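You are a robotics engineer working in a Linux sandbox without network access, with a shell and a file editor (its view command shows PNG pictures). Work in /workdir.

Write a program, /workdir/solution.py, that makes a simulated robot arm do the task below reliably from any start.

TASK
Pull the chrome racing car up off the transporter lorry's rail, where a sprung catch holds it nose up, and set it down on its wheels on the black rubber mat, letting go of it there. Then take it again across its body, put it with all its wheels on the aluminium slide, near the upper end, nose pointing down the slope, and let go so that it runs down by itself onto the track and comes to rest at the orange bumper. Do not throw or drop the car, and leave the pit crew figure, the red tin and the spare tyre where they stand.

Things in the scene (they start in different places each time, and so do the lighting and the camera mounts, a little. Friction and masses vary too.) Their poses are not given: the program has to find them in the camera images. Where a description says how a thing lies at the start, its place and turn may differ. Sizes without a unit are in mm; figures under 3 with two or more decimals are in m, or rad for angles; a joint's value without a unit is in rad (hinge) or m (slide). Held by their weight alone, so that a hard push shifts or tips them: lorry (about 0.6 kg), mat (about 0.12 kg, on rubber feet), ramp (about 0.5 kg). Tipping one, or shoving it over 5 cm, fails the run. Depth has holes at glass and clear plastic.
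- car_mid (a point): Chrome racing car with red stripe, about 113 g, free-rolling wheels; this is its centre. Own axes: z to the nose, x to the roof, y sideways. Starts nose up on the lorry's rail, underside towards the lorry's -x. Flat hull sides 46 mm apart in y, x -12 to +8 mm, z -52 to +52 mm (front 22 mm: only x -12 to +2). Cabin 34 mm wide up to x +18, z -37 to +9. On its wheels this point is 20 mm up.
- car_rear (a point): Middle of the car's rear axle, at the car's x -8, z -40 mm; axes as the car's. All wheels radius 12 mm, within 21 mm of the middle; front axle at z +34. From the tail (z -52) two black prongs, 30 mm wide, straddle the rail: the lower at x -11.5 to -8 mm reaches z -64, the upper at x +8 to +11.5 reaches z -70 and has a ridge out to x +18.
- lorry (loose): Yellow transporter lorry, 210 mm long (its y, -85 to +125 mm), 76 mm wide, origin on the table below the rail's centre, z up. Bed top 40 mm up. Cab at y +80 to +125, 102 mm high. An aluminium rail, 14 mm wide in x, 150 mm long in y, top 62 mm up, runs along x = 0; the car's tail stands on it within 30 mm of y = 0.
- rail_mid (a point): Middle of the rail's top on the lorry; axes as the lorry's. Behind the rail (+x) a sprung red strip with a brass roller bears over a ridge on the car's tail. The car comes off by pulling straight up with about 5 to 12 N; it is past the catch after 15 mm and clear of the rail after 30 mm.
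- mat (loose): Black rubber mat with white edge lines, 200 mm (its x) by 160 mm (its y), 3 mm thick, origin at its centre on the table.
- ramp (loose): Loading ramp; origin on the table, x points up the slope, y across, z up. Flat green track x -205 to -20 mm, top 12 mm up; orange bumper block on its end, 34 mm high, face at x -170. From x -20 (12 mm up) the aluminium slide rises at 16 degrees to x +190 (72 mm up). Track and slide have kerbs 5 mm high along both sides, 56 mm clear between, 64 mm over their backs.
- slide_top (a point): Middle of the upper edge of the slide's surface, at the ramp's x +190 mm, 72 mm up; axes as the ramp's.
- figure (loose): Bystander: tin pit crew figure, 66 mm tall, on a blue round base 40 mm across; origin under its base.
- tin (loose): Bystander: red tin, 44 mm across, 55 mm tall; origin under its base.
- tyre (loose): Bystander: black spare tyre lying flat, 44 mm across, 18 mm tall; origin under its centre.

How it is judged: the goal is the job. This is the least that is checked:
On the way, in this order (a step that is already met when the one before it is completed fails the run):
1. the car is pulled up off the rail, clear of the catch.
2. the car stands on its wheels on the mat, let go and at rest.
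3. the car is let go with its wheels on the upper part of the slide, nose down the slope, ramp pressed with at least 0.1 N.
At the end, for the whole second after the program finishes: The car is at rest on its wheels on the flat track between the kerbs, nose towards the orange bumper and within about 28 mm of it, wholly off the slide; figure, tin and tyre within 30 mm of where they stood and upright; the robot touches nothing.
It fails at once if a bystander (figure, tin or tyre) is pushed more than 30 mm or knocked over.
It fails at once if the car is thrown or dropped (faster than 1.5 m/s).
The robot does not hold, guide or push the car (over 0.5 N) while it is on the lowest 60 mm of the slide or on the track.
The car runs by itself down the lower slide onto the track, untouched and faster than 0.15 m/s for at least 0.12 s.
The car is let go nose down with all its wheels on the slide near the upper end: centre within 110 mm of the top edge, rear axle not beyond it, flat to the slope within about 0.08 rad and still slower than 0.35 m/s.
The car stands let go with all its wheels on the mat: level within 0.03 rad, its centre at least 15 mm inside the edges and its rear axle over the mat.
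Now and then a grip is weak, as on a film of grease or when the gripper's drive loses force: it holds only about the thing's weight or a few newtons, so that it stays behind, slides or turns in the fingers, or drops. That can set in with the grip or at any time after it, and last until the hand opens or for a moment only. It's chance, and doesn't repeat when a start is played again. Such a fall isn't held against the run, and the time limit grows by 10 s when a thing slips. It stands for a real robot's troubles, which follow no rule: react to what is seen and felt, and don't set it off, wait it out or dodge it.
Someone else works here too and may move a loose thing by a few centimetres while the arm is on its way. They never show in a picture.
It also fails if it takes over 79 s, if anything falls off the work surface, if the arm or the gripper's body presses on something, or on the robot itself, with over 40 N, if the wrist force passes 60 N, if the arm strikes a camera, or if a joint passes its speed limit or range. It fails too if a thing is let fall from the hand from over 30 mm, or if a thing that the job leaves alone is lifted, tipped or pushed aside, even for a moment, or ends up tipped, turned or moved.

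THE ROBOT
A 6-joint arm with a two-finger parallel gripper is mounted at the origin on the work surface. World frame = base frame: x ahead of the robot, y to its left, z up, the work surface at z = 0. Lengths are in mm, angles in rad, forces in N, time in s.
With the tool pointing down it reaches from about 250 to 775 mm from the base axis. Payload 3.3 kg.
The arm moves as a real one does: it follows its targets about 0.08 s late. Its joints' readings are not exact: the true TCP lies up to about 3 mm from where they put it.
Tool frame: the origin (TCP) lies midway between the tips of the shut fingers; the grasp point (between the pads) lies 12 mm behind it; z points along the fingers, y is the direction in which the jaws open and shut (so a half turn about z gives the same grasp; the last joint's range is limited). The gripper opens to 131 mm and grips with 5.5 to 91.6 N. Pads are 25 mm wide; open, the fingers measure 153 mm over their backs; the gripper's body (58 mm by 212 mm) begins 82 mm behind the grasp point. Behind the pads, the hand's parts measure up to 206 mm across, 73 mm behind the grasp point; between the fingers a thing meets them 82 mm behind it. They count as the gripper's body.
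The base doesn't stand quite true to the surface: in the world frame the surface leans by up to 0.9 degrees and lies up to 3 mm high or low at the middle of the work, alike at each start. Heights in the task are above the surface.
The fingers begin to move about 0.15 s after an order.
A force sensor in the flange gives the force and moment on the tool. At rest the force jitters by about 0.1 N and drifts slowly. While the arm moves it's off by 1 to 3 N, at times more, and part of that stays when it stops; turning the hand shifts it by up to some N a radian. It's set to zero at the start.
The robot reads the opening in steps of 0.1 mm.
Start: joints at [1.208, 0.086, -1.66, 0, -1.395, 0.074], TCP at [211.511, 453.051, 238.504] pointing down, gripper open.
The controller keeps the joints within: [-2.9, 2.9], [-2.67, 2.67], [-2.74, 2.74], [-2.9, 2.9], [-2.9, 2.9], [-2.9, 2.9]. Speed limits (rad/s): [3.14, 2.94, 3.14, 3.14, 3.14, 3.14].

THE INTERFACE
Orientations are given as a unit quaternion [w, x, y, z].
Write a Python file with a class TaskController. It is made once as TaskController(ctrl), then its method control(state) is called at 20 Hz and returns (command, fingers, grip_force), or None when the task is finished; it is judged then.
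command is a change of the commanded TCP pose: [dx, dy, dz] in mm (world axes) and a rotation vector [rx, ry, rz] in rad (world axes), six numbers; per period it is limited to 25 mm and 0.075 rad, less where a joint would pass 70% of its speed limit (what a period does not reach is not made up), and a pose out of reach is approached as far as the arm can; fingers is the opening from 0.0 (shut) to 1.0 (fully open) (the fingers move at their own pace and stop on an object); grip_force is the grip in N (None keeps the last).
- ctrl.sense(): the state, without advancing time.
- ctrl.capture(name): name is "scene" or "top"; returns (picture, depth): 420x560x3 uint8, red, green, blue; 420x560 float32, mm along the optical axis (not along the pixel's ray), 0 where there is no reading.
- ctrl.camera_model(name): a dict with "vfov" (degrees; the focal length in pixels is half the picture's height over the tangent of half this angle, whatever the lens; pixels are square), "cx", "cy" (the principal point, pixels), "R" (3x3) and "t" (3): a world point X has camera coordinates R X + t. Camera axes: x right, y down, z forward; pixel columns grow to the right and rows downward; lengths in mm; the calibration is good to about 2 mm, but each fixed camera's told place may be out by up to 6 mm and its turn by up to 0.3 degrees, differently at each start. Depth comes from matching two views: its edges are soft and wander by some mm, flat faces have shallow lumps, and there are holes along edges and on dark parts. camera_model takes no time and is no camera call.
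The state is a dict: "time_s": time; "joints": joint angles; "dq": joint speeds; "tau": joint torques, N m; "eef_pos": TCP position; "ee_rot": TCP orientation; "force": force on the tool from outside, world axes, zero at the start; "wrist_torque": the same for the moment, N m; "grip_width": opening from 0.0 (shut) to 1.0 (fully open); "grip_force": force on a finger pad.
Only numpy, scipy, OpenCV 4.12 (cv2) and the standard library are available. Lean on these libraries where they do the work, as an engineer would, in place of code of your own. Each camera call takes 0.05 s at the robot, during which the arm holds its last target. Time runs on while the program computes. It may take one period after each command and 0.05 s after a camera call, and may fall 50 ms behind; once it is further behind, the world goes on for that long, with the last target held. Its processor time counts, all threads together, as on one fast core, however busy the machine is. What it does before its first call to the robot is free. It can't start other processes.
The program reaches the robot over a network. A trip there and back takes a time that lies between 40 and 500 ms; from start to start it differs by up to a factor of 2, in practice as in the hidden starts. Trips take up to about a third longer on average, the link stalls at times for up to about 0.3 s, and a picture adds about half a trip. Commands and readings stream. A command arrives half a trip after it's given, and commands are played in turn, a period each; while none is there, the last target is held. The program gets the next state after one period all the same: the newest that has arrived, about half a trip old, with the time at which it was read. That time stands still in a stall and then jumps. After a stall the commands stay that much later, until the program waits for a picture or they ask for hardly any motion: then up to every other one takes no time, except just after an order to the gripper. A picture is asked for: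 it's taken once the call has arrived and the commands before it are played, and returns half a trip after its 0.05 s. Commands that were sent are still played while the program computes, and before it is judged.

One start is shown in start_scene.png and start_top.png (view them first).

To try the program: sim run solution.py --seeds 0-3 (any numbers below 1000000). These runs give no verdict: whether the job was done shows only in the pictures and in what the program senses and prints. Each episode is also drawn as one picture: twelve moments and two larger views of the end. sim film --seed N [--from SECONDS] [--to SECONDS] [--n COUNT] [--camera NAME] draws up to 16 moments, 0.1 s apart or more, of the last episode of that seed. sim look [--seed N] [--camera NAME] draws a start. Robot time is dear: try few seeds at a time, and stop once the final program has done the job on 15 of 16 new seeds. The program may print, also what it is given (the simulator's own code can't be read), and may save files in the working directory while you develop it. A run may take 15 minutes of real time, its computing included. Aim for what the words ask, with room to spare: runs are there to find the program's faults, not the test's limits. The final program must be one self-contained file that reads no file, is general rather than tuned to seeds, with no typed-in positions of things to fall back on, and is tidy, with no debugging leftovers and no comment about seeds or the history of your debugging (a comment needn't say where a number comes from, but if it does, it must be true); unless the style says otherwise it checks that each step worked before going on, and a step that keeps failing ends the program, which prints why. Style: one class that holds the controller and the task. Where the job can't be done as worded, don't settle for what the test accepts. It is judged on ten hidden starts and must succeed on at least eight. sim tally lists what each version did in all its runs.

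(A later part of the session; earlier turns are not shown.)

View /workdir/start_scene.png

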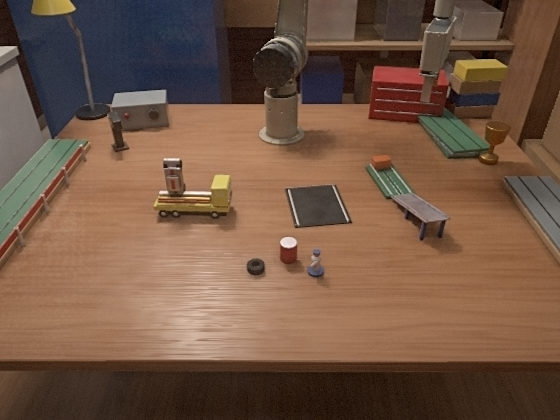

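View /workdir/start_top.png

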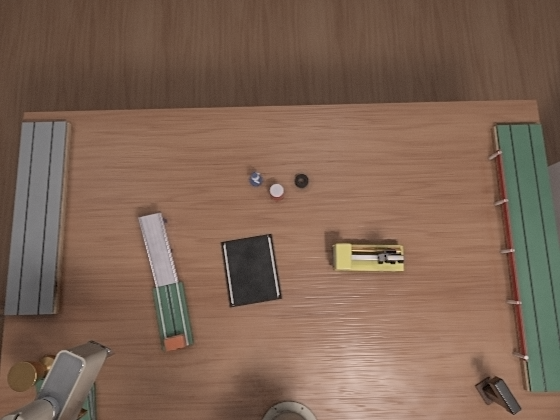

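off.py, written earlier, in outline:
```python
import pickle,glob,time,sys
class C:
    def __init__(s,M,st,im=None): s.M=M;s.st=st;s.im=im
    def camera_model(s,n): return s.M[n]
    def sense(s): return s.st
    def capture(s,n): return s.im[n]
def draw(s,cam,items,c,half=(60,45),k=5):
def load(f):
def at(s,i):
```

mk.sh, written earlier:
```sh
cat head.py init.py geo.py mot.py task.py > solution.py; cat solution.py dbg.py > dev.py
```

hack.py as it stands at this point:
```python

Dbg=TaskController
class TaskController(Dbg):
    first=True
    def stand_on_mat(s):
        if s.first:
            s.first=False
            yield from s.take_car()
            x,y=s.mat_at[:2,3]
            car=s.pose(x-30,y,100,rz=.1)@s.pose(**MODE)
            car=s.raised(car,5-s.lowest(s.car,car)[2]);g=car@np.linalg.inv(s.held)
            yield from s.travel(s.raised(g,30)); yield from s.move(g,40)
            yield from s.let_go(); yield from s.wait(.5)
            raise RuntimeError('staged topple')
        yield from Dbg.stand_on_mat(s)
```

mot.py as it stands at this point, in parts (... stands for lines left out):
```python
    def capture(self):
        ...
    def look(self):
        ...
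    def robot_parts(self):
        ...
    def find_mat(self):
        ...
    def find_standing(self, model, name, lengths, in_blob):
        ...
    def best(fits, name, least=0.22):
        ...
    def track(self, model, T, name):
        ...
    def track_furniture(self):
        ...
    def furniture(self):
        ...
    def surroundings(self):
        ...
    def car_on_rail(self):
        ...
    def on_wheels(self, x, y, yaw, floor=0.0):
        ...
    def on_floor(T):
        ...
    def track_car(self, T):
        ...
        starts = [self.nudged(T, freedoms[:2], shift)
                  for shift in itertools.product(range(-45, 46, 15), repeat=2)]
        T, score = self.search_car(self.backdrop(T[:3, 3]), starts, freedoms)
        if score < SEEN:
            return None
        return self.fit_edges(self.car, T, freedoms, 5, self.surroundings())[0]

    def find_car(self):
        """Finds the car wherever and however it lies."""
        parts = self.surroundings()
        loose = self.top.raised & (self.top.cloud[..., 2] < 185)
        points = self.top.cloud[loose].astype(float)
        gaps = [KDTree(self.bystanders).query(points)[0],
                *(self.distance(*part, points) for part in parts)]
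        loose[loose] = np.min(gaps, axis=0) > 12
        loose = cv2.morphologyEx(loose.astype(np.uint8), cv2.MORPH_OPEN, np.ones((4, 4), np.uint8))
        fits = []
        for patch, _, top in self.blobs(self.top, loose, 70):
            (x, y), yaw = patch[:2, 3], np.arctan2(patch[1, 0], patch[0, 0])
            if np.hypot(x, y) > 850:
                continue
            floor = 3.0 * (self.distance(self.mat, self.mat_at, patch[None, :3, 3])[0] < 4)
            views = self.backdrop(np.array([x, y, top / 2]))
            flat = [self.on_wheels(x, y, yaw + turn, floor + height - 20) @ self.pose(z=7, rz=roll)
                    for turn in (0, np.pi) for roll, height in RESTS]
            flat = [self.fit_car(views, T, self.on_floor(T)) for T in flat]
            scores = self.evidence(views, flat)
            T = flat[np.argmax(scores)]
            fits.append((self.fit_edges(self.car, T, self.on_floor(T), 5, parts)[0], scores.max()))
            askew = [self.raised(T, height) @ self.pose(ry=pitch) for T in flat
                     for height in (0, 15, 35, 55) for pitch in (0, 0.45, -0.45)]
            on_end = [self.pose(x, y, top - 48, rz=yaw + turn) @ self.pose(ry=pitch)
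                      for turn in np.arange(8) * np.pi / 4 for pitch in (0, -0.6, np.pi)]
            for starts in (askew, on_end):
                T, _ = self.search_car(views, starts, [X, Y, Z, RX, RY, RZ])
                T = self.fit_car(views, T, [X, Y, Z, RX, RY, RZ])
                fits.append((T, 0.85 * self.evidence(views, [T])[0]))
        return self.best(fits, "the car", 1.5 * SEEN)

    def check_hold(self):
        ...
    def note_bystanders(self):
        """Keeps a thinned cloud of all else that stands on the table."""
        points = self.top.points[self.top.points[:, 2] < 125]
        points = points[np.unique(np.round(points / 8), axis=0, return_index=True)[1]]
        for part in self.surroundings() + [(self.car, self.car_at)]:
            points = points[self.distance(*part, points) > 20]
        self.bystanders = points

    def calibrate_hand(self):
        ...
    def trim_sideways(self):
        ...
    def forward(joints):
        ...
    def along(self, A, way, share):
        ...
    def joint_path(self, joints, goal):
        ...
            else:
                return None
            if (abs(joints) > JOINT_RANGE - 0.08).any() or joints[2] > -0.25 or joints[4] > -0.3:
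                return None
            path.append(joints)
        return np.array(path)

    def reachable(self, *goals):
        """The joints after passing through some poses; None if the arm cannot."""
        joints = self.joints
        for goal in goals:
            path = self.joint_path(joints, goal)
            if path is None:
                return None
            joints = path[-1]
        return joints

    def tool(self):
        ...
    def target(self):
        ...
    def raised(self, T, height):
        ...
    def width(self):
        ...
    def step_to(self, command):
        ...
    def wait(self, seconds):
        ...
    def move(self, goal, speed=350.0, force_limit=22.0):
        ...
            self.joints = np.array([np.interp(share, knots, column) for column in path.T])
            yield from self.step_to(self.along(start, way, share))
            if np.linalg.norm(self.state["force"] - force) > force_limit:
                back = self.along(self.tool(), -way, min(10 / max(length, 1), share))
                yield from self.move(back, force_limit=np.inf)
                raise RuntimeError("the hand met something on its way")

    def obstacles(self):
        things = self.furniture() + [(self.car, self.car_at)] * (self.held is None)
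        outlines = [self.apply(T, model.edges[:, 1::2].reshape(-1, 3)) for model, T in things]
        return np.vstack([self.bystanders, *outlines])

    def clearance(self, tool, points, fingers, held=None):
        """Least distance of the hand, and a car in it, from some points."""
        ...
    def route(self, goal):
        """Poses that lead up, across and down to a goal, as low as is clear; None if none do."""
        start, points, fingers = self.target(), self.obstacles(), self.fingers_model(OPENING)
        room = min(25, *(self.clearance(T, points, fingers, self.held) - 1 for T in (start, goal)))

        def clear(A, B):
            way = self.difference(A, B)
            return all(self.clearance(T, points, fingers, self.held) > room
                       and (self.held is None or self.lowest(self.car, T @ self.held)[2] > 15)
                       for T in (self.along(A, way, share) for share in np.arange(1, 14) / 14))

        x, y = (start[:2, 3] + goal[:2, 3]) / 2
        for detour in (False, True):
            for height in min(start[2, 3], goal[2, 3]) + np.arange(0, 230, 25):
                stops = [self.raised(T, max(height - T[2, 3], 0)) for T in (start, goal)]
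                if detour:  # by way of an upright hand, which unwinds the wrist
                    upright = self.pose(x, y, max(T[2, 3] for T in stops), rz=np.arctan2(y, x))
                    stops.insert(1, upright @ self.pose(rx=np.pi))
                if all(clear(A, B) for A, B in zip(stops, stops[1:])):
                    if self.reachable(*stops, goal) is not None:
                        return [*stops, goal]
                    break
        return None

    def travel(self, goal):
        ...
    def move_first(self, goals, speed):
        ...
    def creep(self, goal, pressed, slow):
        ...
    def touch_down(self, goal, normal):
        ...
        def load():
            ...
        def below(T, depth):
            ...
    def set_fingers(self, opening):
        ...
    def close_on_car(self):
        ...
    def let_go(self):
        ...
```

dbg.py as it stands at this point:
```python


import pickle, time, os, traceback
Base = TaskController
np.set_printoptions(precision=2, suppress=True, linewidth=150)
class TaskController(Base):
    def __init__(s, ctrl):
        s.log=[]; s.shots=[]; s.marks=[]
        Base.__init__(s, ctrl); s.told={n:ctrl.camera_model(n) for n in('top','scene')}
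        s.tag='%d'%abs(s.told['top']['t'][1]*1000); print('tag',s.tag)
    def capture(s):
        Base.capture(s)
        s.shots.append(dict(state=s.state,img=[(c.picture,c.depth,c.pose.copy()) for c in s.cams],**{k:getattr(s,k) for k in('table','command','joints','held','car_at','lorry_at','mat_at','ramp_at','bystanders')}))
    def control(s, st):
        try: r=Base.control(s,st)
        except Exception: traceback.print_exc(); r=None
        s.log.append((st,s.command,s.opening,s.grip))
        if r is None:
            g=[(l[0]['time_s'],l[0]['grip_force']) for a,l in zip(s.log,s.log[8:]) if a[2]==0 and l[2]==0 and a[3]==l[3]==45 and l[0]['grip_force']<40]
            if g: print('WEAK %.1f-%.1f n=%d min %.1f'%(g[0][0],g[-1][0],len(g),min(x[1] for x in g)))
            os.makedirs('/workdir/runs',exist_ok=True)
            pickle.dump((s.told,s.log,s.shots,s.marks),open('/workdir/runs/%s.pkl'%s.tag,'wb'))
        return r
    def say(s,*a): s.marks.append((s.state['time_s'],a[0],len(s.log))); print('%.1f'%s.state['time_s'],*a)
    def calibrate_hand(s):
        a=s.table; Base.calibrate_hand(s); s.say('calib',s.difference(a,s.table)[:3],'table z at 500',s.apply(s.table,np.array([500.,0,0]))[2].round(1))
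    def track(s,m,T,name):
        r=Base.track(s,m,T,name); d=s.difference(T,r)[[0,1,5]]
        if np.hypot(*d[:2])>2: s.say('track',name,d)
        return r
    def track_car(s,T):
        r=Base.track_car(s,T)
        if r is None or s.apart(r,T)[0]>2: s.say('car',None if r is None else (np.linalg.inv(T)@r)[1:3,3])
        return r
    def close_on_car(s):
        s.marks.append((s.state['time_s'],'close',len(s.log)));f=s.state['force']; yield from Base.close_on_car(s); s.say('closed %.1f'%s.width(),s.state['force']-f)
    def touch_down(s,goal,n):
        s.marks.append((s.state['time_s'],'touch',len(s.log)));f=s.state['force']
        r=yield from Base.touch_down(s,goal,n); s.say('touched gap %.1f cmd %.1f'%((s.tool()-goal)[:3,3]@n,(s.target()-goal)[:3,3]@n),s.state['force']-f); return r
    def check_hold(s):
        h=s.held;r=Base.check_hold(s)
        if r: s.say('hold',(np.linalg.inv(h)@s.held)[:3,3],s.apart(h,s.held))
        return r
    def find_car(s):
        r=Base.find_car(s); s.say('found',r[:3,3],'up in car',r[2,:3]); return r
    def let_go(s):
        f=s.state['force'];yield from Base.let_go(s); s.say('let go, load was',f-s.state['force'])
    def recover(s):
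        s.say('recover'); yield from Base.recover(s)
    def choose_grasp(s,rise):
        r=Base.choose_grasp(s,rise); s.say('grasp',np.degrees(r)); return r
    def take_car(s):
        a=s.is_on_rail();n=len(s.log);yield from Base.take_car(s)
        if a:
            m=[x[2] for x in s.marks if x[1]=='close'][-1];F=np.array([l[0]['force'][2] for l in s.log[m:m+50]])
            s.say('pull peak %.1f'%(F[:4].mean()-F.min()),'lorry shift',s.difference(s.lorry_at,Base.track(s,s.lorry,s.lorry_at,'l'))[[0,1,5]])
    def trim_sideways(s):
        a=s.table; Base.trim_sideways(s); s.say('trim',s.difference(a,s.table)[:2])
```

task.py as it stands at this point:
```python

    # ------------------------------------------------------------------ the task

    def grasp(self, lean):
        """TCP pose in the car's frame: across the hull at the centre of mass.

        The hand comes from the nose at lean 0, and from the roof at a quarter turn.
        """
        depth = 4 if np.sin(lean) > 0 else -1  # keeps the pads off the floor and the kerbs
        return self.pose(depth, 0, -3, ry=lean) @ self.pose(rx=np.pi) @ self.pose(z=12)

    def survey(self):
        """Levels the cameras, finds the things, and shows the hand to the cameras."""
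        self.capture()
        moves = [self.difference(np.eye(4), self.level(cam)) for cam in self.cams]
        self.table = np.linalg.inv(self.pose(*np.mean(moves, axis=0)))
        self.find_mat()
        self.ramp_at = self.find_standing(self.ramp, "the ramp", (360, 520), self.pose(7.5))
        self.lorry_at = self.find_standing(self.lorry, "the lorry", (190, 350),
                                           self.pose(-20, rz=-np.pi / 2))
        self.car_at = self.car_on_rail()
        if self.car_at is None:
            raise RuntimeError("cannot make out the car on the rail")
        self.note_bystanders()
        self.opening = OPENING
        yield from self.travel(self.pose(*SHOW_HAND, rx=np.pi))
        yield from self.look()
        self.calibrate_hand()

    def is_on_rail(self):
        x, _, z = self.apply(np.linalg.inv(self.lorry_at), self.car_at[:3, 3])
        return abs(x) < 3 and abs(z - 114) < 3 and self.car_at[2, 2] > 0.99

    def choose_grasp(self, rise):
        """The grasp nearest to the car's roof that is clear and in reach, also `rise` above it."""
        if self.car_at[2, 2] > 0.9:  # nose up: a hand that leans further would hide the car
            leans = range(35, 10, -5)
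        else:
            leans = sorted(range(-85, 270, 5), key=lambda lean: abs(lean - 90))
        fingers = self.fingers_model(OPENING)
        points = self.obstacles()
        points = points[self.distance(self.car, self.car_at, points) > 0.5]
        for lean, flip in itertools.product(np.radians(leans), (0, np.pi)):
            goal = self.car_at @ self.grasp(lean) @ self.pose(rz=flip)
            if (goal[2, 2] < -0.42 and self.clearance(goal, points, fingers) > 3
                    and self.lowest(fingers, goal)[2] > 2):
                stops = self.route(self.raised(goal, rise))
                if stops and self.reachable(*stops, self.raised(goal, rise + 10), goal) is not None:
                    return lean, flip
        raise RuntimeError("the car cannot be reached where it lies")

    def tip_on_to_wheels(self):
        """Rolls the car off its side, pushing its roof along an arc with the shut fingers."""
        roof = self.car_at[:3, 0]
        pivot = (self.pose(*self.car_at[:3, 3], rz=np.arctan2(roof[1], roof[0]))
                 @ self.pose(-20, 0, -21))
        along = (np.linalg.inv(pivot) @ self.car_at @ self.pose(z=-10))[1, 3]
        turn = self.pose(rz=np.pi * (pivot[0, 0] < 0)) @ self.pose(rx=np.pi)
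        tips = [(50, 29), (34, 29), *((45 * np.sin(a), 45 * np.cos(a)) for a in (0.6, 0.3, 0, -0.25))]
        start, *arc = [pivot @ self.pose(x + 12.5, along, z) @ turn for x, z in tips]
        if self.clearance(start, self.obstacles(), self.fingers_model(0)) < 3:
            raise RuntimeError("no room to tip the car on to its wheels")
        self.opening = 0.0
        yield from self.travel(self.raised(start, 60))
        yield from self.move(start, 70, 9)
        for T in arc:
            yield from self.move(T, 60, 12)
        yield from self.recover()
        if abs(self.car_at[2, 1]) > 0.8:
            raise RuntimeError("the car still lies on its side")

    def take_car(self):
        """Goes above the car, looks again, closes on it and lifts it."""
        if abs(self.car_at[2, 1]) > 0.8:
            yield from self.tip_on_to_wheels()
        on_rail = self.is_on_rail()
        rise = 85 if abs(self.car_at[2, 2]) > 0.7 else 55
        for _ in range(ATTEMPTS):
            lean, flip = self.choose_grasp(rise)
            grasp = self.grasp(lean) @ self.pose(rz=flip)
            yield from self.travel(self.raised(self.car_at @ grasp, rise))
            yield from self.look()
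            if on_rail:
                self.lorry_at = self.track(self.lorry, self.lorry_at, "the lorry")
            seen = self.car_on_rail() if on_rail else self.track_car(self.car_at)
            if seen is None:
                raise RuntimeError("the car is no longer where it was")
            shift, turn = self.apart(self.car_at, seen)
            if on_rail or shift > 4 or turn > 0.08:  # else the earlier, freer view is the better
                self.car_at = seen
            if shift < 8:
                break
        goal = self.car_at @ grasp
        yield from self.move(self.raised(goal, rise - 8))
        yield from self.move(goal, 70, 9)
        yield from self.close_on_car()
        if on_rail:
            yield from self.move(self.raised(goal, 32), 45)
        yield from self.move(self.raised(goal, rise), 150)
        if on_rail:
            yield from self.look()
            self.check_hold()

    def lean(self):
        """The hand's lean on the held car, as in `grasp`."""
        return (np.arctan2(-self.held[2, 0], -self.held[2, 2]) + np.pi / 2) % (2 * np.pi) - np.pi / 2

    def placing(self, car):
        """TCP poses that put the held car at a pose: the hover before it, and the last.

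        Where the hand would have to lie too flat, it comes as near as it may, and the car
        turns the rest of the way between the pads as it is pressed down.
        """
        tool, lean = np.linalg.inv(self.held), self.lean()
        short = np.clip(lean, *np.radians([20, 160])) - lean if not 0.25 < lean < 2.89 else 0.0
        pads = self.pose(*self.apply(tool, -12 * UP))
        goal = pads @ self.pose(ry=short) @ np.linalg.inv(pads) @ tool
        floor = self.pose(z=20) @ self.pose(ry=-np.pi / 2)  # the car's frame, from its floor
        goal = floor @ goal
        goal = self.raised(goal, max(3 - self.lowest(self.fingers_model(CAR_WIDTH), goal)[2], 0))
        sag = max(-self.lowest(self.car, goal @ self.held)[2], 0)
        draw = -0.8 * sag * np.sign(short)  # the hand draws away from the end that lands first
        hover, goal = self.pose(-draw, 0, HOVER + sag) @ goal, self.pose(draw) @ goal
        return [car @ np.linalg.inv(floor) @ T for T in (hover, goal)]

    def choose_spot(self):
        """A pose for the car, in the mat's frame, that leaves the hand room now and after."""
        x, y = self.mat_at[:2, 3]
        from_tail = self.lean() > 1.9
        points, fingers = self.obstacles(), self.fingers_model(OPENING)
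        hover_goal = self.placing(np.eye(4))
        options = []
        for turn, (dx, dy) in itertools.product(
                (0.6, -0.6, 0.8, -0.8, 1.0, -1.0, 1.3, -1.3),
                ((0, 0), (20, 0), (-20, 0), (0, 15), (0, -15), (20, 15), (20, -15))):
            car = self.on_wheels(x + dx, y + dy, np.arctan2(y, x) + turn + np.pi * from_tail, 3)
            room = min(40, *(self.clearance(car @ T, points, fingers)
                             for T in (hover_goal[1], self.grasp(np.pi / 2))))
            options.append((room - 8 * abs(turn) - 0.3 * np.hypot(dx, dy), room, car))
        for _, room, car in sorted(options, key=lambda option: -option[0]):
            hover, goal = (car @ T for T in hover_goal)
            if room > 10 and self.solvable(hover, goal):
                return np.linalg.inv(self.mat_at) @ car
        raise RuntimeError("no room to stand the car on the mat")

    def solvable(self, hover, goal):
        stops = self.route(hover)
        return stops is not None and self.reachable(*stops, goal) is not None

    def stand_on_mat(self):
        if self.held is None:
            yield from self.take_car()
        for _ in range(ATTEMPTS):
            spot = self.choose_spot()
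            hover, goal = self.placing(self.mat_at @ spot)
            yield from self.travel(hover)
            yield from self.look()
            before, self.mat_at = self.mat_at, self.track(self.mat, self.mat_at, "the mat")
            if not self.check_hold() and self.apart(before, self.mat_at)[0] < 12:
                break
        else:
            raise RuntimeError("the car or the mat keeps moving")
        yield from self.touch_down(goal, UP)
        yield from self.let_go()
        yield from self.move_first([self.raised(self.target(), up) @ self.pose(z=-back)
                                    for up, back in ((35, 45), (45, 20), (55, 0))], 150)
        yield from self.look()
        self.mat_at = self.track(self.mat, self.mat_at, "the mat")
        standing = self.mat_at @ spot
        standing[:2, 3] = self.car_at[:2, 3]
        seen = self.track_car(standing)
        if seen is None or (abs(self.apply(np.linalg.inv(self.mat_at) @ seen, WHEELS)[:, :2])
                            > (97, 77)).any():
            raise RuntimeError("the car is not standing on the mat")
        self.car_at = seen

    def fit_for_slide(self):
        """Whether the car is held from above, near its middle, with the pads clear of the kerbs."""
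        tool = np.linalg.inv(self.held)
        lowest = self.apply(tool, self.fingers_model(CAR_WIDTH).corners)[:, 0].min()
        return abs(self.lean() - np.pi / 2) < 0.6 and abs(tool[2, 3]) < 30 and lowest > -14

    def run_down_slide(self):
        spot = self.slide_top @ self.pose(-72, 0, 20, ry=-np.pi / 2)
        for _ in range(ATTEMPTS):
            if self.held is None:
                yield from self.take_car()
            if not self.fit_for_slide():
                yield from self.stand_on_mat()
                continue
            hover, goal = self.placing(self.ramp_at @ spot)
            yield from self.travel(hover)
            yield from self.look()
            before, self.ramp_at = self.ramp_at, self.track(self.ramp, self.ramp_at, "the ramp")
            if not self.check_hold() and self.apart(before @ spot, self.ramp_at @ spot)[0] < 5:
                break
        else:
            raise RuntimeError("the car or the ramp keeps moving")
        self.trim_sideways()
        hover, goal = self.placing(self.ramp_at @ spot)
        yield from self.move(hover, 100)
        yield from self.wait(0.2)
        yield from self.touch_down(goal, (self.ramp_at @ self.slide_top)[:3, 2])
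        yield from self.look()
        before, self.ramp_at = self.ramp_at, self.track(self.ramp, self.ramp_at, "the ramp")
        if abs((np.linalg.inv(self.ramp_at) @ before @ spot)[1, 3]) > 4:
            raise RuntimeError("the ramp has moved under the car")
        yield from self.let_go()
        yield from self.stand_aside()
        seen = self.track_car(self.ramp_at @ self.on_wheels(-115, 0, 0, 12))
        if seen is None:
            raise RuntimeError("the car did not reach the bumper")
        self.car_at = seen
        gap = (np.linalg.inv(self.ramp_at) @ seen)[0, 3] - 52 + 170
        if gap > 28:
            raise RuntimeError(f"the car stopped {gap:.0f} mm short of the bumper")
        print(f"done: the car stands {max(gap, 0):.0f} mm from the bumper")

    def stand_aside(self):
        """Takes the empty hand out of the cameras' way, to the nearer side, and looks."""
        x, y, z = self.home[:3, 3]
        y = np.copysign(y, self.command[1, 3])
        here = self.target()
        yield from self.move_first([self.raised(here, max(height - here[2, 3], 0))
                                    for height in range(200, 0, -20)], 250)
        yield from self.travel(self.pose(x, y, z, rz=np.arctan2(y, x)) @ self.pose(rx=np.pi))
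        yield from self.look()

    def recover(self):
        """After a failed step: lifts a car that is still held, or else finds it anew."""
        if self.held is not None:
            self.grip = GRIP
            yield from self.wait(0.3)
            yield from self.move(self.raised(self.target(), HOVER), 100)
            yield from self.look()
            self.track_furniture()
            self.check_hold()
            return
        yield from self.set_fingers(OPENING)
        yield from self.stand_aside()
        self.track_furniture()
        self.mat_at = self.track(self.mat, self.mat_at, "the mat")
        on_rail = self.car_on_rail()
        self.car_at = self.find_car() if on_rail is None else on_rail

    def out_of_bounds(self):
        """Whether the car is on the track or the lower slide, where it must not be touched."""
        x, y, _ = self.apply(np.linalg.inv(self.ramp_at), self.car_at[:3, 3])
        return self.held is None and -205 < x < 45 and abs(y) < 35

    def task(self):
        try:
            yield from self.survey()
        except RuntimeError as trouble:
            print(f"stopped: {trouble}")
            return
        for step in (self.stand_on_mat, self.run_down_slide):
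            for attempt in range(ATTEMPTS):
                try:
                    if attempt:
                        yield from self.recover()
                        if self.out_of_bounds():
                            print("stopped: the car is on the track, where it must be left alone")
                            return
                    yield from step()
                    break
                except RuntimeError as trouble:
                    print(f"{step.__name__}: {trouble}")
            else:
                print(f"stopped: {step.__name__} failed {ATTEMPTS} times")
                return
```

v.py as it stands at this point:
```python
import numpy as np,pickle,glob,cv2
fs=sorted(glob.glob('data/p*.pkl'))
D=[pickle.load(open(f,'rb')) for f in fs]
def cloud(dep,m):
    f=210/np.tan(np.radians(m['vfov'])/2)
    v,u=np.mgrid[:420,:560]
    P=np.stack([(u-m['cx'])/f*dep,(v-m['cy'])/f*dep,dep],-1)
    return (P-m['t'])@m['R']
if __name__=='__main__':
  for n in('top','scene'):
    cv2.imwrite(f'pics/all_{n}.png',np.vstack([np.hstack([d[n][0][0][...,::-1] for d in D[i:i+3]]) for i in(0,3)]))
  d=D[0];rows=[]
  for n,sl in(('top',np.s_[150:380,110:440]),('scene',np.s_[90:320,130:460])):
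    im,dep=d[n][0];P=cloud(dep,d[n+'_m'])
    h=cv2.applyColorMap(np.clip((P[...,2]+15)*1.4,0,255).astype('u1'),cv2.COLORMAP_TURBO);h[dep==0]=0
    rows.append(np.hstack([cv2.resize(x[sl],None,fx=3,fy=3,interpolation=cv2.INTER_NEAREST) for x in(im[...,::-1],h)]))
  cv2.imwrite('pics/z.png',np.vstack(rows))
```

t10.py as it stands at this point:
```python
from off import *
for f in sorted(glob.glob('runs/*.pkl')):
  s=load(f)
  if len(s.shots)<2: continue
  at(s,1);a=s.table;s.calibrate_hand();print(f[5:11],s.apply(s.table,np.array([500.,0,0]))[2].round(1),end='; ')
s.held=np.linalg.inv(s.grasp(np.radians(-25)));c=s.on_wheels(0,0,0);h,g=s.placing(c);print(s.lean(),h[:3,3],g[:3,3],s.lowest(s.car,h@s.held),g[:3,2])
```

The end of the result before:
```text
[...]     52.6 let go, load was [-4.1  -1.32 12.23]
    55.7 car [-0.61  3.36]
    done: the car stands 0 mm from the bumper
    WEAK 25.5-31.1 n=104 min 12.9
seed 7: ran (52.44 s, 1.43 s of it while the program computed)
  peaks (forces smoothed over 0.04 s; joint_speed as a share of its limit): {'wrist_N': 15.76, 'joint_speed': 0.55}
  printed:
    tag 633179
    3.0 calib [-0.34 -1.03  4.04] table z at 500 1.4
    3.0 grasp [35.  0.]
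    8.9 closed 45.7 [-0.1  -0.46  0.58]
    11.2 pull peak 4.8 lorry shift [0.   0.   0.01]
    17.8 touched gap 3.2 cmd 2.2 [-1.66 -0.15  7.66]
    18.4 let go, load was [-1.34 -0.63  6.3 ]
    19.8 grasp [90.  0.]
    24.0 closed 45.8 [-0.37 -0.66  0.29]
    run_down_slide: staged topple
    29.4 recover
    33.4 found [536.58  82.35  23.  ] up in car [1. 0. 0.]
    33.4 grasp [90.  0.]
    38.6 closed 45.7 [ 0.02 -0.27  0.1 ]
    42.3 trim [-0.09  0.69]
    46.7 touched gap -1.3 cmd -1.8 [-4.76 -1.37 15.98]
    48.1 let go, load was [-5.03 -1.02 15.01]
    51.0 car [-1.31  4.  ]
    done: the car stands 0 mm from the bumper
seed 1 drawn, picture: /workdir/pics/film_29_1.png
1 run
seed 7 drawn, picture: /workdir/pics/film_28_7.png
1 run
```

```bash
cd /workdir; (cat dev.py; sed 's/@s.pose(\*\*MODE)/@s.pose(rx=.8)@s.pose(rz=-.33)/; s/x-30,y,100/x+10,y-10,100/' hack.py) > side.py; sim run side.py --seeds 5 --film
```

```text
seed 5: stopped at 37.77 s: the force at the wrist passed 60 N (37.77 s, 1.48 s of it while the program computed)
  peaks (forces smoothed over 0.04 s; joint_speed as a share of its limit): {'wrist_N': 61.02, 'joint_speed': 0.49}
  printed:
    tag 624690
    3.4 calib [-0.78 -1.02  3.09] table z at 500 3.4
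    3.4 grasp [35.  0.]
    9.3 closed 45.7 [-0.66 -0.37  1.39]
    11.7 pull peak 3.3 lorry shift [ 2.99 -0.28  0.  ]
    16.3 let go, load was [-0.05 -0.38 -0.38]
    stand_on_mat: staged topple
    16.8 recover
    21.1 track the lorry [2.02 0.11 0.01]
    21.1 found [698.75  23.66  26.77] up in car [ 0.01 -1.    0.01]
    27.6 recover
    32.6 found [734.03  12.3   20.  ] up in car [1. 0. 0.]
    32.6 grasp [95.  0.]
seed 5 drawn, picture: /workdir/pics/film_30_5.png
1 run
```

```bash
cd /workdir; sim film --seed 5 --from 36.2 --to 37.8 --n 9; ls -la runs/624690.pkl
```

View /workdir/pics/film_30_5.png

```text
picture: /workdir/pics/part_0_5.png
-rw-r--r-- 1 agent agent 33398892 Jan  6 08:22 runs/624690.pkl
```

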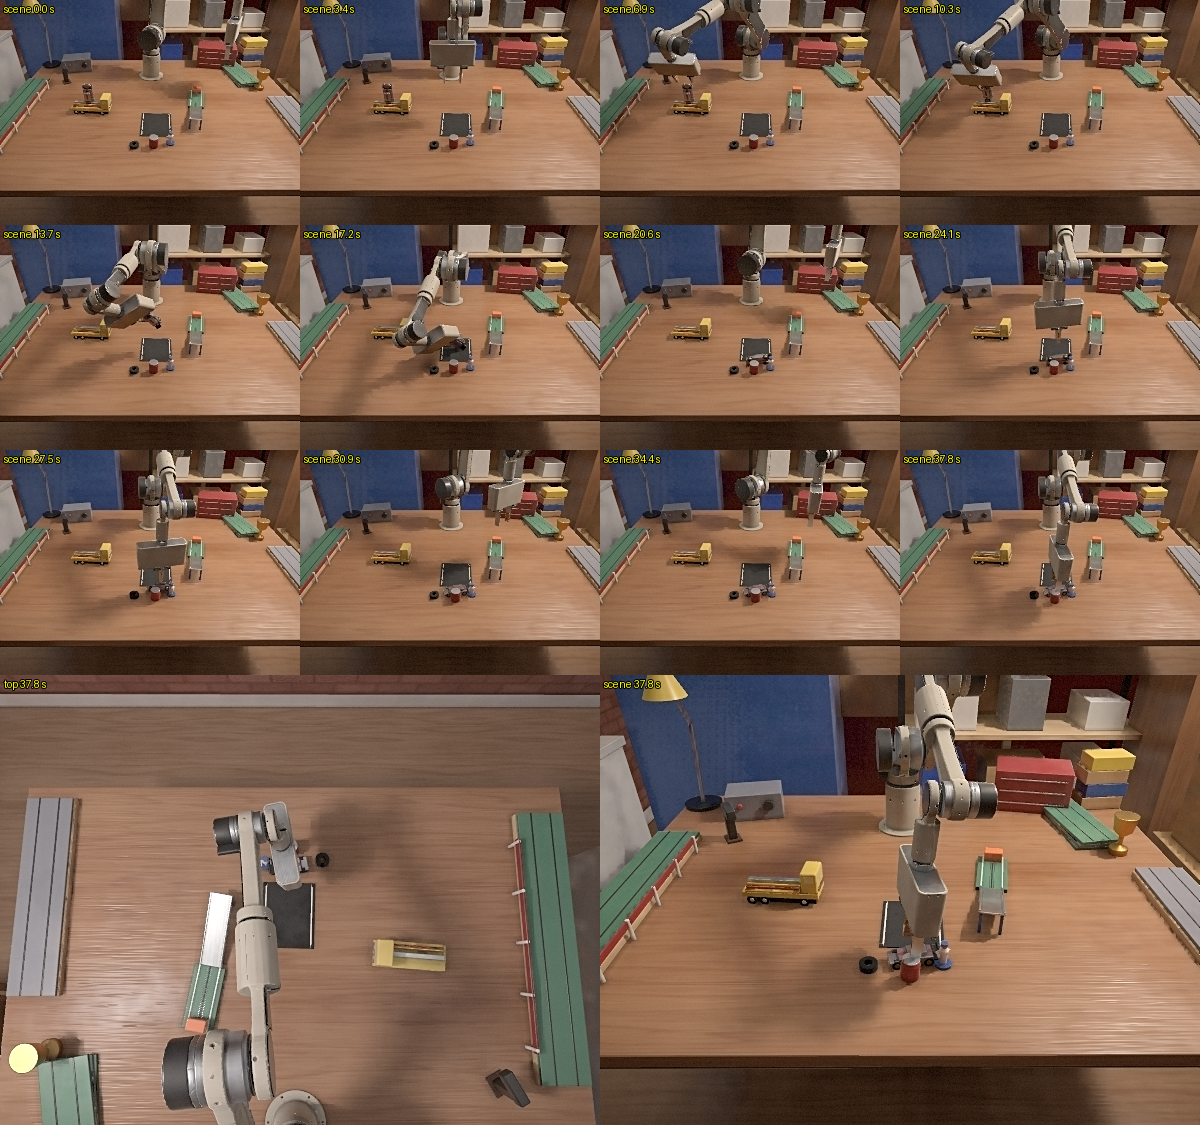

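```bash
cd /workdir; export OMP_NUM_THREADS=1 OPENBLAS_NUM_THREADS=1; python3 - <<'E'
s=open('mot.py').read()
a=s.index("        parts = self.surroundings()\n        loose");b=s.index("        fits = []\n        for patch")
s=s[:a]+'''        parts = self.surroundings()
        loose = self.loose_things(parts, self.bystanders)
'''+s[b:]
s=s.replace("    def find_car(self):",'''    def loose_things(self, parts, known=None):
        """Mask of what stands in the top picture and is none of some parts and known points."""
        loose = self.top.raised & (self.top.cloud[..., 2] < 185)
        points = self.top.cloud[loose].astype(float)
        gaps = [self.distance(*part, points) for part in parts]
        if known is not None:
            gaps.append(KDTree(known).query(points)[0] + 4)
        loose[loose] = np.min(gaps, axis=0) > 12
        return cv2.morphologyEx(loose.astype(np.uint8), cv2.MORPH_OPEN, np.ones((4, 4), np.uint8))

    def find_car(self):''')
a=s.index("        points = self.top.points[self.top.points[:, 2] < 125]");b=s.index("    def calibrate_hand")
s=s[:a]+'''        loose = self.loose_things(self.surroundings() + [(self.car, self.car_at)])
        points = self.top.cloud[(loose > 0) & self.top.valid].astype(float)
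        self.bystanders = points[np.unique(np.round(points / 6), axis=0, return_index=True)[1]]

'''+s[b:]
s=s.replace('''    def obstacles(self):
        things = self.furniture() + [(self.car, self.car_at)] * (self.held is None)''','''    def obstacles(self, with_car=False):
        """Points on all that the hand must keep off."""
        things = self.furniture() + [(self.car, self.car_at)] * with_car''')
s=s.replace("start, points, fingers = self.target(), self.obstacles(), self.fingers_model(OPENING)","start, fingers = self.target(), self.fingers_model(OPENING)\n        points = self.obstacles(with_car=self.held is None)")
s=s.replace("    def touch_down(",'''    def reach_down(self, goal):
        """Lowers the empty hand beside the car, by feel where it passes close to something else."""
        if self.clearance(goal, self.bystanders, self.fingers_model(self.opening)) > 20:
            yield from self.move(goal, 70, 9)
            return
        yield from self.wait(0.3)
        free = np.array(self.state["force"])

        def blocked():
            return np.linalg.norm(self.state["force"] - free) > 3

        yield from self.creep(goal, blocked, 0)
        if blocked():
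            yield from self.move(self.raised(self.target(), 20), 100, np.inf)
            raise RuntimeError("the fingers met something beside the car")

    def touch_down(''')
open('mot.py','w').write(s)
s=open('task.py').read()
s=s.replace('''    def grasp(self, lean):
        """TCP pose in the car's frame: across the hull at the centre of mass.
''','''    def grasp(self, lean, along=0.0):
        """TCP pose in the car's frame: across the hull, `along` ahead of the centre of mass.
''').replace("self.pose(depth, 0, -3, ry=lean)","self.pose(depth, 0, along - 3, ry=lean)")
a=s.index("        fingers = self.fingers_model(OPENING)\n        points = self.obstacles()\n");b=s.index('        raise RuntimeError("the car cannot be reached')
s=s[:a]+'''        points, fingers = self.obstacles(), self.fingers_model(OPENING)
        for lean, along, flip in itertools.product(np.radians(leans), (0, -22, 20), (0, np.pi)):
            grasp = self.grasp(lean, along) @ self.pose(rz=flip)
            goal = self.car_at @ grasp
            if (goal[2, 2] < -0.42 and self.in_reach(self.raised(goal, rise + 10))
                    and self.lowest(fingers, goal)[2] > 2
                    and all(self.clearance(self.raised(goal, up), points, fingers) > 4
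                            for up in (0, 15, 30))):
                stops = self.route(self.raised(goal, rise))
                if stops and self.reachable(*stops, goal) is not None:
                    return grasp
'''+s[b:]
s=s.replace('''            lean, flip = self.choose_grasp(rise)
            grasp = self.grasp(lean) @ self.pose(rz=flip)
''','''            grasp = self.choose_grasp(rise)
''')
s=s.replace("        yield from self.move(goal, 70, 9)\n        yield from self.close","        yield from self.reach_down(goal)\n        yield from self.close")
s=s.replace("        yield from self.move(start, 70, 9)\n","        yield from self.reach_down(start)\n")
s=s.replace('''        if self.clearance(start, self.obstacles(), self.fingers_model(0)) < 3:
''','''        points, landing = self.obstacles(), pivot @ self.pose(ry=-np.pi / 2) @ np.linalg.inv(pivot)
        if min(self.clearance(start, points, self.fingers_model(0)),
               self.distance(self.car, landing @ self.car_at, points).min()) < 2:
''')
s=s.replace("on_rail is None else on_rail\n","on_rail is None else on_rail\n        self.note_bystanders()\n")
open('task.py','w').write(s)
s=open('mot.py').read()
s=s.replace("    def reachable(",'''    def in_reach(self, goal):
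        """A quick test: whether the wrist would be within the arm's length of the shoulder."""
        wrist = self.apply(self.table @ goal, -LINKS[5])
        return np.linalg.norm(wrist - LINKS[0] * UP) < LINKS[1, 2] + LINKS[2, 2]

    def reachable(''')
open('mot.py','w').write(s)
s=open('dbg.py').read()
s=s.replace("s.say('grasp',np.degrees(r))","s.say('grasp %.0f'%np.degrees(np.arctan2(-r[0,2],-r[2,2])),r[:3,3],r[1,1].round())")
open('dbg.py','w').write(s)
s=open('off.py').read()
s=s[:s.index("if __name__")]
open('off.py','w').write(s)
E
sh mk.sh; cat > t11.py <<'E'
from off import *
for f in sorted(glob.glob('runs/*.pkl')):
    s=load(f);s.ctrl.im={c.name:x[:2] for c,x in zip(s.cams,s.shots[0]['img'])};next(s.survey());o=[f[5:11],len(s.bystanders)]
    def go(g):
        st=s.route(g);s.joints=s.reachable(*st);s.command=s.forward(s.joints)[0];o.append([round(x[2,3]) for x in st])
    t=time.process_time();go(s.pose(*SHOW_HAND,rx=np.pi));g=s.car_at@s.choose_grasp(85);go(s.raised(g,85));o.append(round(s.clearance(g,s.bystanders,s.fingers_model(70))))
    s.held=np.linalg.inv(g)@s.car_at;o.append(round(np.degrees(s.lean())));sp=s.mat_at@s.choose_spot();h,g=s.placing(sp);go(h);o.append(round(s.clearance(g,s.obstacles(),s.fingers_model(70))))
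    s.held=None;s.car_at=sp;go(s.raised(g,55));g=s.car_at@s.choose_grasp(55);go(s.raised(g,55));o.append(round(s.clearance(g,s.bystanders,s.fingers_model(70))))
    s.held=np.linalg.inv(g)@s.car_at;o+=[round(np.degrees(s.lean())),s.fit_for_slide()];go(s.placing(s.ramp_at@s.slide_top@s.pose(-72,0,20,ry=-np.pi/2))[0]);print(*o,round(time.process_time()-t,2))
E
python3 t11.py;  (cat dev.py; sed 's/@s.pose(\*\*MODE)/@s.pose(rx=.8)@s.pose(rz=-.33)/; s/x-30,y,100/x-75,y-10,100/' hack.py) > side.py; sim run side.py --seeds 5 --film; sim run dev.py --seeds 8,11,14-19 | grep -v drawn
```

```text
606118 287 [233, 200, 200] [200, 186, 186] 159 35 [186, 70, 45] 37 [45, 75, 75] [75, 70, 70] 104 90 True [120, 120, 89] 0.26
610373 296 [231, 200, 200] [200, 189, 164] 143 30 [164, 146, 46] 40 [46, 76, 76] [76, 70, 70] 107 90 True [95, 95, 89] 0.41
617641 407 [238, 200, 200] [211, 211, 186] 159 35 [186, 170, 45] 47 [45, 75, 75] [75, 70, 70] 107 90 True [95, 95, 89] 0.3
623810 285 [227, 200, 200] [211, 211, 186] 159 35 [186, 45, 45] 47 [45, 75, 75] [75, 70, 70] 74 90 True [95, 95, 89] 0.27
624278 329 [233, 200, 200] [211, 211, 186] 159 35 [186, 170, 45] 47 [45, 75, 75] [75, 70, 70] 107 90 True [95, 95, 89] 0.3
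624690 360 [234, 200, 200] [211, 211, 186] 159 35 [186, 170, 45] 47 [45, 75, 75] [75, 70, 70] 94 90 True [120, 120, 89] 0.31
629001 304 [236, 200, 200] [211, 211, 186] 159 35 [186, 45, 45] 41 [45, 75, 75] [75, 70, 70] 87 90 True [120, 120, 89] 0.26
629988 293 [224, 200, 200] [211, 211, 186] 159 35 [186, 45, 45] 47 [45, 75, 75] [75, 70, 70] 98 90 True [95, 95, 89] 0.24
631068 344 [230, 200, 200] [211, 211, 186] 159 35 [186, 45, 45] 39 [45, 75, 75] [75, 70, 70] 67 90 True [120, 120, 89] 0.27
632021 320 [234, 200, 200] [211, 211, 186] 157 35 [186, 170, 45] 47 [45, 75, 75] [75, 70, 70] 107 90 True [95, 95, 89] 0.47
633179 294 [236, 200, 200] [211, 211, 186] 159 35 [186, 170, 45] 47 [45, 75, 75] [75, 70, 70] 107 90 True [95, 95, 89] 0.27
643392 327 [231, 200, 200] [211, 211, 186] 159 35 [186, 45, 45] 47 [45, 75, 75] [75, 70, 70] 99 90 True [95, 95, 89] 0.2
646686 354 [230, 200, 200] [211, 211, 186] 165 30 [186, 171, 46] 40 [46, 76, 76] [76, 70, 70] 107 90 True [95, 95, 89] 0.36
646804 269 [232, 200, 200] [211, 211, 186] 159 35 [186, 70, 45] 47 [45, 75, 75] [75, 70, 70] 107 90 True [95, 95, 89] 0.28
seed 5: ran (52.81 s, 1.29 s of it while the program computed)
  peaks (forces smoothed over 0.04 s; joint_speed as a share of its limit): {'wrist_N': 9.85, 'joint_speed': 0.52}
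  printed:
    tag 624690
    3.4 calib [-0.82 -1.02  2.84] table z at 500 3.2
    3.4 grasp 35 [ -2.88  -0.   -12.83] -1.0
    9.3 closed 45.7 [-0.04 -0.41  0.77]
    11.7 pull peak 4.8 lorry shift [1.05 0.5  0.01]
    16.2 let go, load was [-0.11 -0.04 -0.47]
    stand_on_mat: staged topple
    16.7 recover
    20.9 found [656.86  44.51  23.  ] up in car [ 1. -0.  0.]
    20.9 grasp 90 [-8. -0. -3.] -1.0
    27.0 closed 45.8 [ 0.54 -0.01  0.12]
    33.0 touched gap -0.5 cmd -1.3 [-1.32  0.96 11.08]
    33.6 let go, load was [-1.89  1.04  9.63]
    35.1 grasp 90 [-8. -0. -3.] -1.0
    38.9 closed 45.7 [0.29 0.02 0.32]
    42.7 track the ramp [-2.95  0.55  0.  ]
    42.7 trim [-0.34 -1.83]
    46.6 touched gap -1.1 cmd -1.6 [-3.09 -0.18 11.28]
    48.0 let go, load was [-0.19  0.17  0.24]
    51.4 car [-3.06  2.61]
    done: the car stands 0 mm from the bumper
seed 5 drawn, picture: /workdir/pics/film_31_5.png
1 run
seed 8: ran (40.07 s, 0.69 s of it while the program computed)
  peaks (forces smoothed over 0.04 s; joint_speed as a share of its limit): {'wrist_N': 7.21, 'joint_speed': 0.55}; upsets: ['mat was moved 16 mm at 12.6 s']
  printed:
    tag 629001
    3.3 calib [0.35 2.79 1.96] table z at 500 2.5
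    3.3 grasp 35 [ -2.88  -0.   -12.83] -1.0
    8.9 closed 45.7 [-0.04 -0.59  0.45]
    11.4 pull peak 4.8 lorry shift [ 1.03 -0.18  0.  ]
    14.4 track the mat [ 9.97 13.26  0.  ]
    19.3 touched gap -0.9 cmd -2.7 [-1.55 -1.19  8.48]
    19.9 let go, load was [-1.25 -1.27  7.16]
    21.4 car [2.54 3.15]
    21.4 grasp 90 [-8. -0. -3.] -1.0
    26.1 closed 45.8 [-0.54 -0.76  0.16]
    29.7 trim [-0.13 -2.5 ]
    33.7 touched gap -1.6 cmd -2.4 [-1.72  1.44  6.52]
    34.4 track the ramp [ 2.   -0.07  0.01]
    35.1 let go, load was [-2.09  1.51  5.5 ]
    38.7 car [-5.06  5.76]
    done: the car stands 0 mm from the bumper
    WEAK 26.1-32.8 n=122 min 18.8
seed 11: ran (37.63 s, 0.58 s of it while the program computed)
  peaks (forces smoothed over 0.04 s; joint_speed as a share of its limit): {'wrist_N': 10.92, 'joint_speed': 0.54}
  printed:
    tag 606118
    3.1 calib [ 5.14 -2.11  1.22] table z at 500 2.1
    3.1 grasp 35 [ -2.88  -0.   -12.83] -1.0
    8.2 closed 45.7 [ 0.44 -0.28  2.21]
    10.5 pull peak 5.9 lorry shift [0.   0.   0.02]
    17.4 touched gap -0.8 cmd -1.9 [-3.12 -2.12  8.58]
    18.0 let go, load was [-3.42 -1.92  7.2 ]
    19.5 car [1.92 1.54]
    19.5 grasp 90 [-8. -0. -3.] -1.0
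    24.0 closed 45.8 [-0.7   0.09  0.4 ]
    27.6 track the ramp [-1.98  0.29  0.  ]
    27.6 trim [-0.02 -0.17]
    31.6 touched gap -1.9 cmd -1.9 [-3.29  0.75 12.06]
    33.0 let go, load was [-3.13  0.81 10.21]
    36.2 car [-7.08  5.61]
    done: the car stands 0 mm from the bumper
    WEAK 24.1-30.7 n=125 min 36.4
seed 14: ran (27.32 s, 1.12 s of it while the program computed)
  peaks (forces smoothed over 0.04 s; joint_speed as a share of its limit): {'wrist_N': 3.79, 'joint_speed': 0.53}
  printed:
    tag 645403
    3.0 calib [-2.43 -4.63  2.91] table z at 500 1.6
    3.0 grasp 30 [ -2.    -0.   -13.39] -1.0
    6.2 track the lorry [16.24  3.48 -0.01]
    stand_on_mat: the car is no longer where it was
    6.2 recover
    9.5 track the lorry [-16.11  -3.75   0.01]
    9.5 grasp 30 [ -2.    -0.   -13.39] -1.0
    12.7 track the lorry [16.3   3.62  0.  ]
    stand_on_mat: the car is no longer where it was
    12.7 recover
    16.0 track the lorry [-16.3   -3.62   0.  ]
    16.0 grasp 30 [ -2.    -0.   -13.39] -1.0
    19.3 track the lorry [15.64  3.74 -0.  ]
    stand_on_mat: the car is no longer where it was
    19.3 recover
    22.7 track the lorry [-15.44  -3.62   0.  ]
    22.7 grasp 30 [ -2.    -0.   -13.39] -1.0
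    25.9 track the lorry [15.64  3.66 -0.01]
    stand_on_mat: the car is no longer where it was
    stopped: stand_on_mat failed 4 times
seed 15: ran (37.97 s, 0.56 s of it while the program computed)
  peaks (forces smoothed over 0.04 s; joint_speed as a share of its limit): {'wrist_N': 6.65, 'joint_speed': 0.56}
  printed:
    tag 644529
    3.1 calib [-2.47 -0.61  1.32] table z at 500 2.2
    3.1 grasp 35 [ -2.88  -0.   -12.83] -1.0
    9.1 closed 45.7 [ 0.4  -0.57  0.54]
    11.5 pull peak 6.4 lorry shift [ 1.91 -0.64 -0.01]
    18.2 touched gap -1.2 cmd -2.4 [-1.15  0.83  7.36]
    18.8 let go, load was [-1.23  0.49  5.8 ]
    20.3 grasp 90 [-8. -0. -3.] -1.0
    22.6 car [ 2.66 -0.05]
    24.9 closed 45.8 [0.12 0.26 0.28]
    28.3 track the ramp [-2.94  1.16  0.02]
    28.3 trim [-0.07 -1.24]
    31.7 touched gap 3.1 cmd 2.2 [-2.76  1.41  7.44]
    33.0 let go, load was [-2.52  0.78  5.94]
    36.6 car [-6.56 -0.2 ]
    done: the car stands 3 mm from the bumper
    WEAK 25.0-25.2 n=5 min 9.4
seed 16: ran (51.66 s, 1.37 s of it while the program computed)
  peaks (forces smoothed over 0.04 s; joint_speed as a share of its limit): {'wrist_N': 8.34, 'joint_speed': 0.54}; upsets: ['mat was moved 20 mm at 1.6 s']
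  printed:
    tag 636281
    3.2 calib [4.11 3.77 3.42] table z at 500 2.9
    3.2 grasp 20 [ -0.1   -0.   -14.28] -1.0
    stand_on_mat: the fingers closed to 70 mm, not on the hull
    8.8 recover
    12.9 track the mat [19.16 -3.58  0.01]
    12.9 grasp 25 [ -1.07  -0.   -35.88] 1.0
    19.1 closed 45.7 [-0.3   0.61  4.39]
    21.5 pull peak 5.7 lorry shift [0.   0.   0.01]
    28.3 touched gap 2.0 cmd 0.8 [-0.61  0.11  7.64]
    28.9 let go, load was [-0.99  0.07  6.19]
    30.4 grasp 90 [-8. -0. -3.] -1.0
    38.1 closed 45.8 [ 0.77 -0.4  -0.12]
    41.7 trim [ 0.38 -2.7 ]
    45.8 touched gap -0.2 cmd -0.8 [-3.03 -1.54  8.97]
    47.3 let go, load was [-3.04 -1.31  7.  ]
    50.3 car [-2.6   5.47]
    done: the car stands 0 mm from the bumper
seed 17: ran (37.74 s, 0.56 s of it while the program computed)
  peaks (forces smoothed over 0.04 s; joint_speed as a share of its limit): {'wrist_N': 10.3, 'joint_speed': 0.55}
  printed:
    tag 624923
    3.0 calib [ 5.13 -5.61  1.25] table z at 500 2.8
    3.0 grasp 35 [ -2.88  -0.   -12.83] -1.0
    8.7 closed 45.7 [-0.67 -0.    1.95]
    11.0 pull peak 5.5 lorry shift [ 0.95 -1.05  0.01]
    17.5 touched gap -1.7 cmd -3.1 [-0.74 -1.1   8.1 ]
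    18.2 let go, load was [-1.11 -1.23  5.96]
    19.5 grasp 90 [-8. -0. -3.] -1.0
    24.1 closed 45.9 [ 0.32 -0.15  0.35]
    27.6 trim [0. 0.]
    31.7 touched gap -0.5 cmd -1.0 [-3.18  0.13  9.87]
    33.0 let go, load was [-3.07  0.23  8.78]
    36.4 car [3.8  4.07]
    done: the car stands 0 mm from the bumper
seed 18: ran (39.88 s, 0.74 s of it while the program computed)
  peaks (forces smoothed over 0.04 s; joint_speed as a share of its limit): {'wrist_N': 13.63, 'joint_speed': 0.55}; upsets: ['mat was moved 35 mm at 12.1 s']
  printed:
    tag 621147
    3.1 calib [-3.2  -2.87  6.88] table z at 500 2.2
    3.1 grasp 35 [ -2.88  -0.   -12.83] -1.0
    8.6 closed 45.7 [-0.73 -0.45  1.3 ]
    10.8 pull peak 5.7 lorry shift [0.16 0.99 0.  ]
    14.6 track the mat [31.23 16.61  0.  ]
    19.7 touched gap -1.4 cmd -2.4 [-0.83 -1.03 10.24]
    20.3 let go, load was [-1.75 -1.27  9.01]
    21.7 car [ 3.46 -5.5 ]
    21.7 grasp 90 [-8. -0. -3.] -1.0
    26.3 closed 45.7 [ 0.09 -0.36  1.8 ]
    29.9 trim [ 0.09 -3.  ]
    34.1 touched gap -1.3 cmd -1.6 [-4.77 -1.46 14.49]
    35.5 let go, load was [-4.96 -1.49 12.69]
    38.5 car [-3.39  5.51]
    done: the car stands 0 mm from the bumper
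    WEAK 9.4-9.5 n=2 min 7.6
seed 19: ran (38.71 s, 0.68 s of it while the program computed)
  peaks (forces smoothed over 0.04 s; joint_speed as a share of its limit): {'wrist_N': 14.75, 'joint_speed': 0.54}
  printed:
    tag 647267
    3.4 calib [-6.82 -6.61  0.66] table z at 500 2.5
    3.4 grasp 35 [ -2.88  -0.   -12.83] -1.0
    9.2 closed 45.7 [ 0.71 -0.17  0.69]
    11.5 pull peak 5.1 lorry shift [ 0.99 -0.15  0.01]
    18.2 touched gap 1.4 cmd 0.4 [-0.4  -0.38  6.68]
    18.9 let go, load was [-0.25 -0.4   5.51]
    20.3 car [2.87 0.91]
    20.3 grasp 90 [-8. -0. -3.] -1.0
    24.9 closed 45.7 [-0.02 -0.04  1.1 ]
    28.7 trim [ 0.01 -1.  ]
    32.8 touched gap -1.7 cmd -1.9 [-4.98 -1.71 15.06]
    34.2 let go, load was [-4.63 -1.6  13.87]
    37.3 car [-5.99  5.14]
    done: the car stands 0 mm from the bumper
8 run
```

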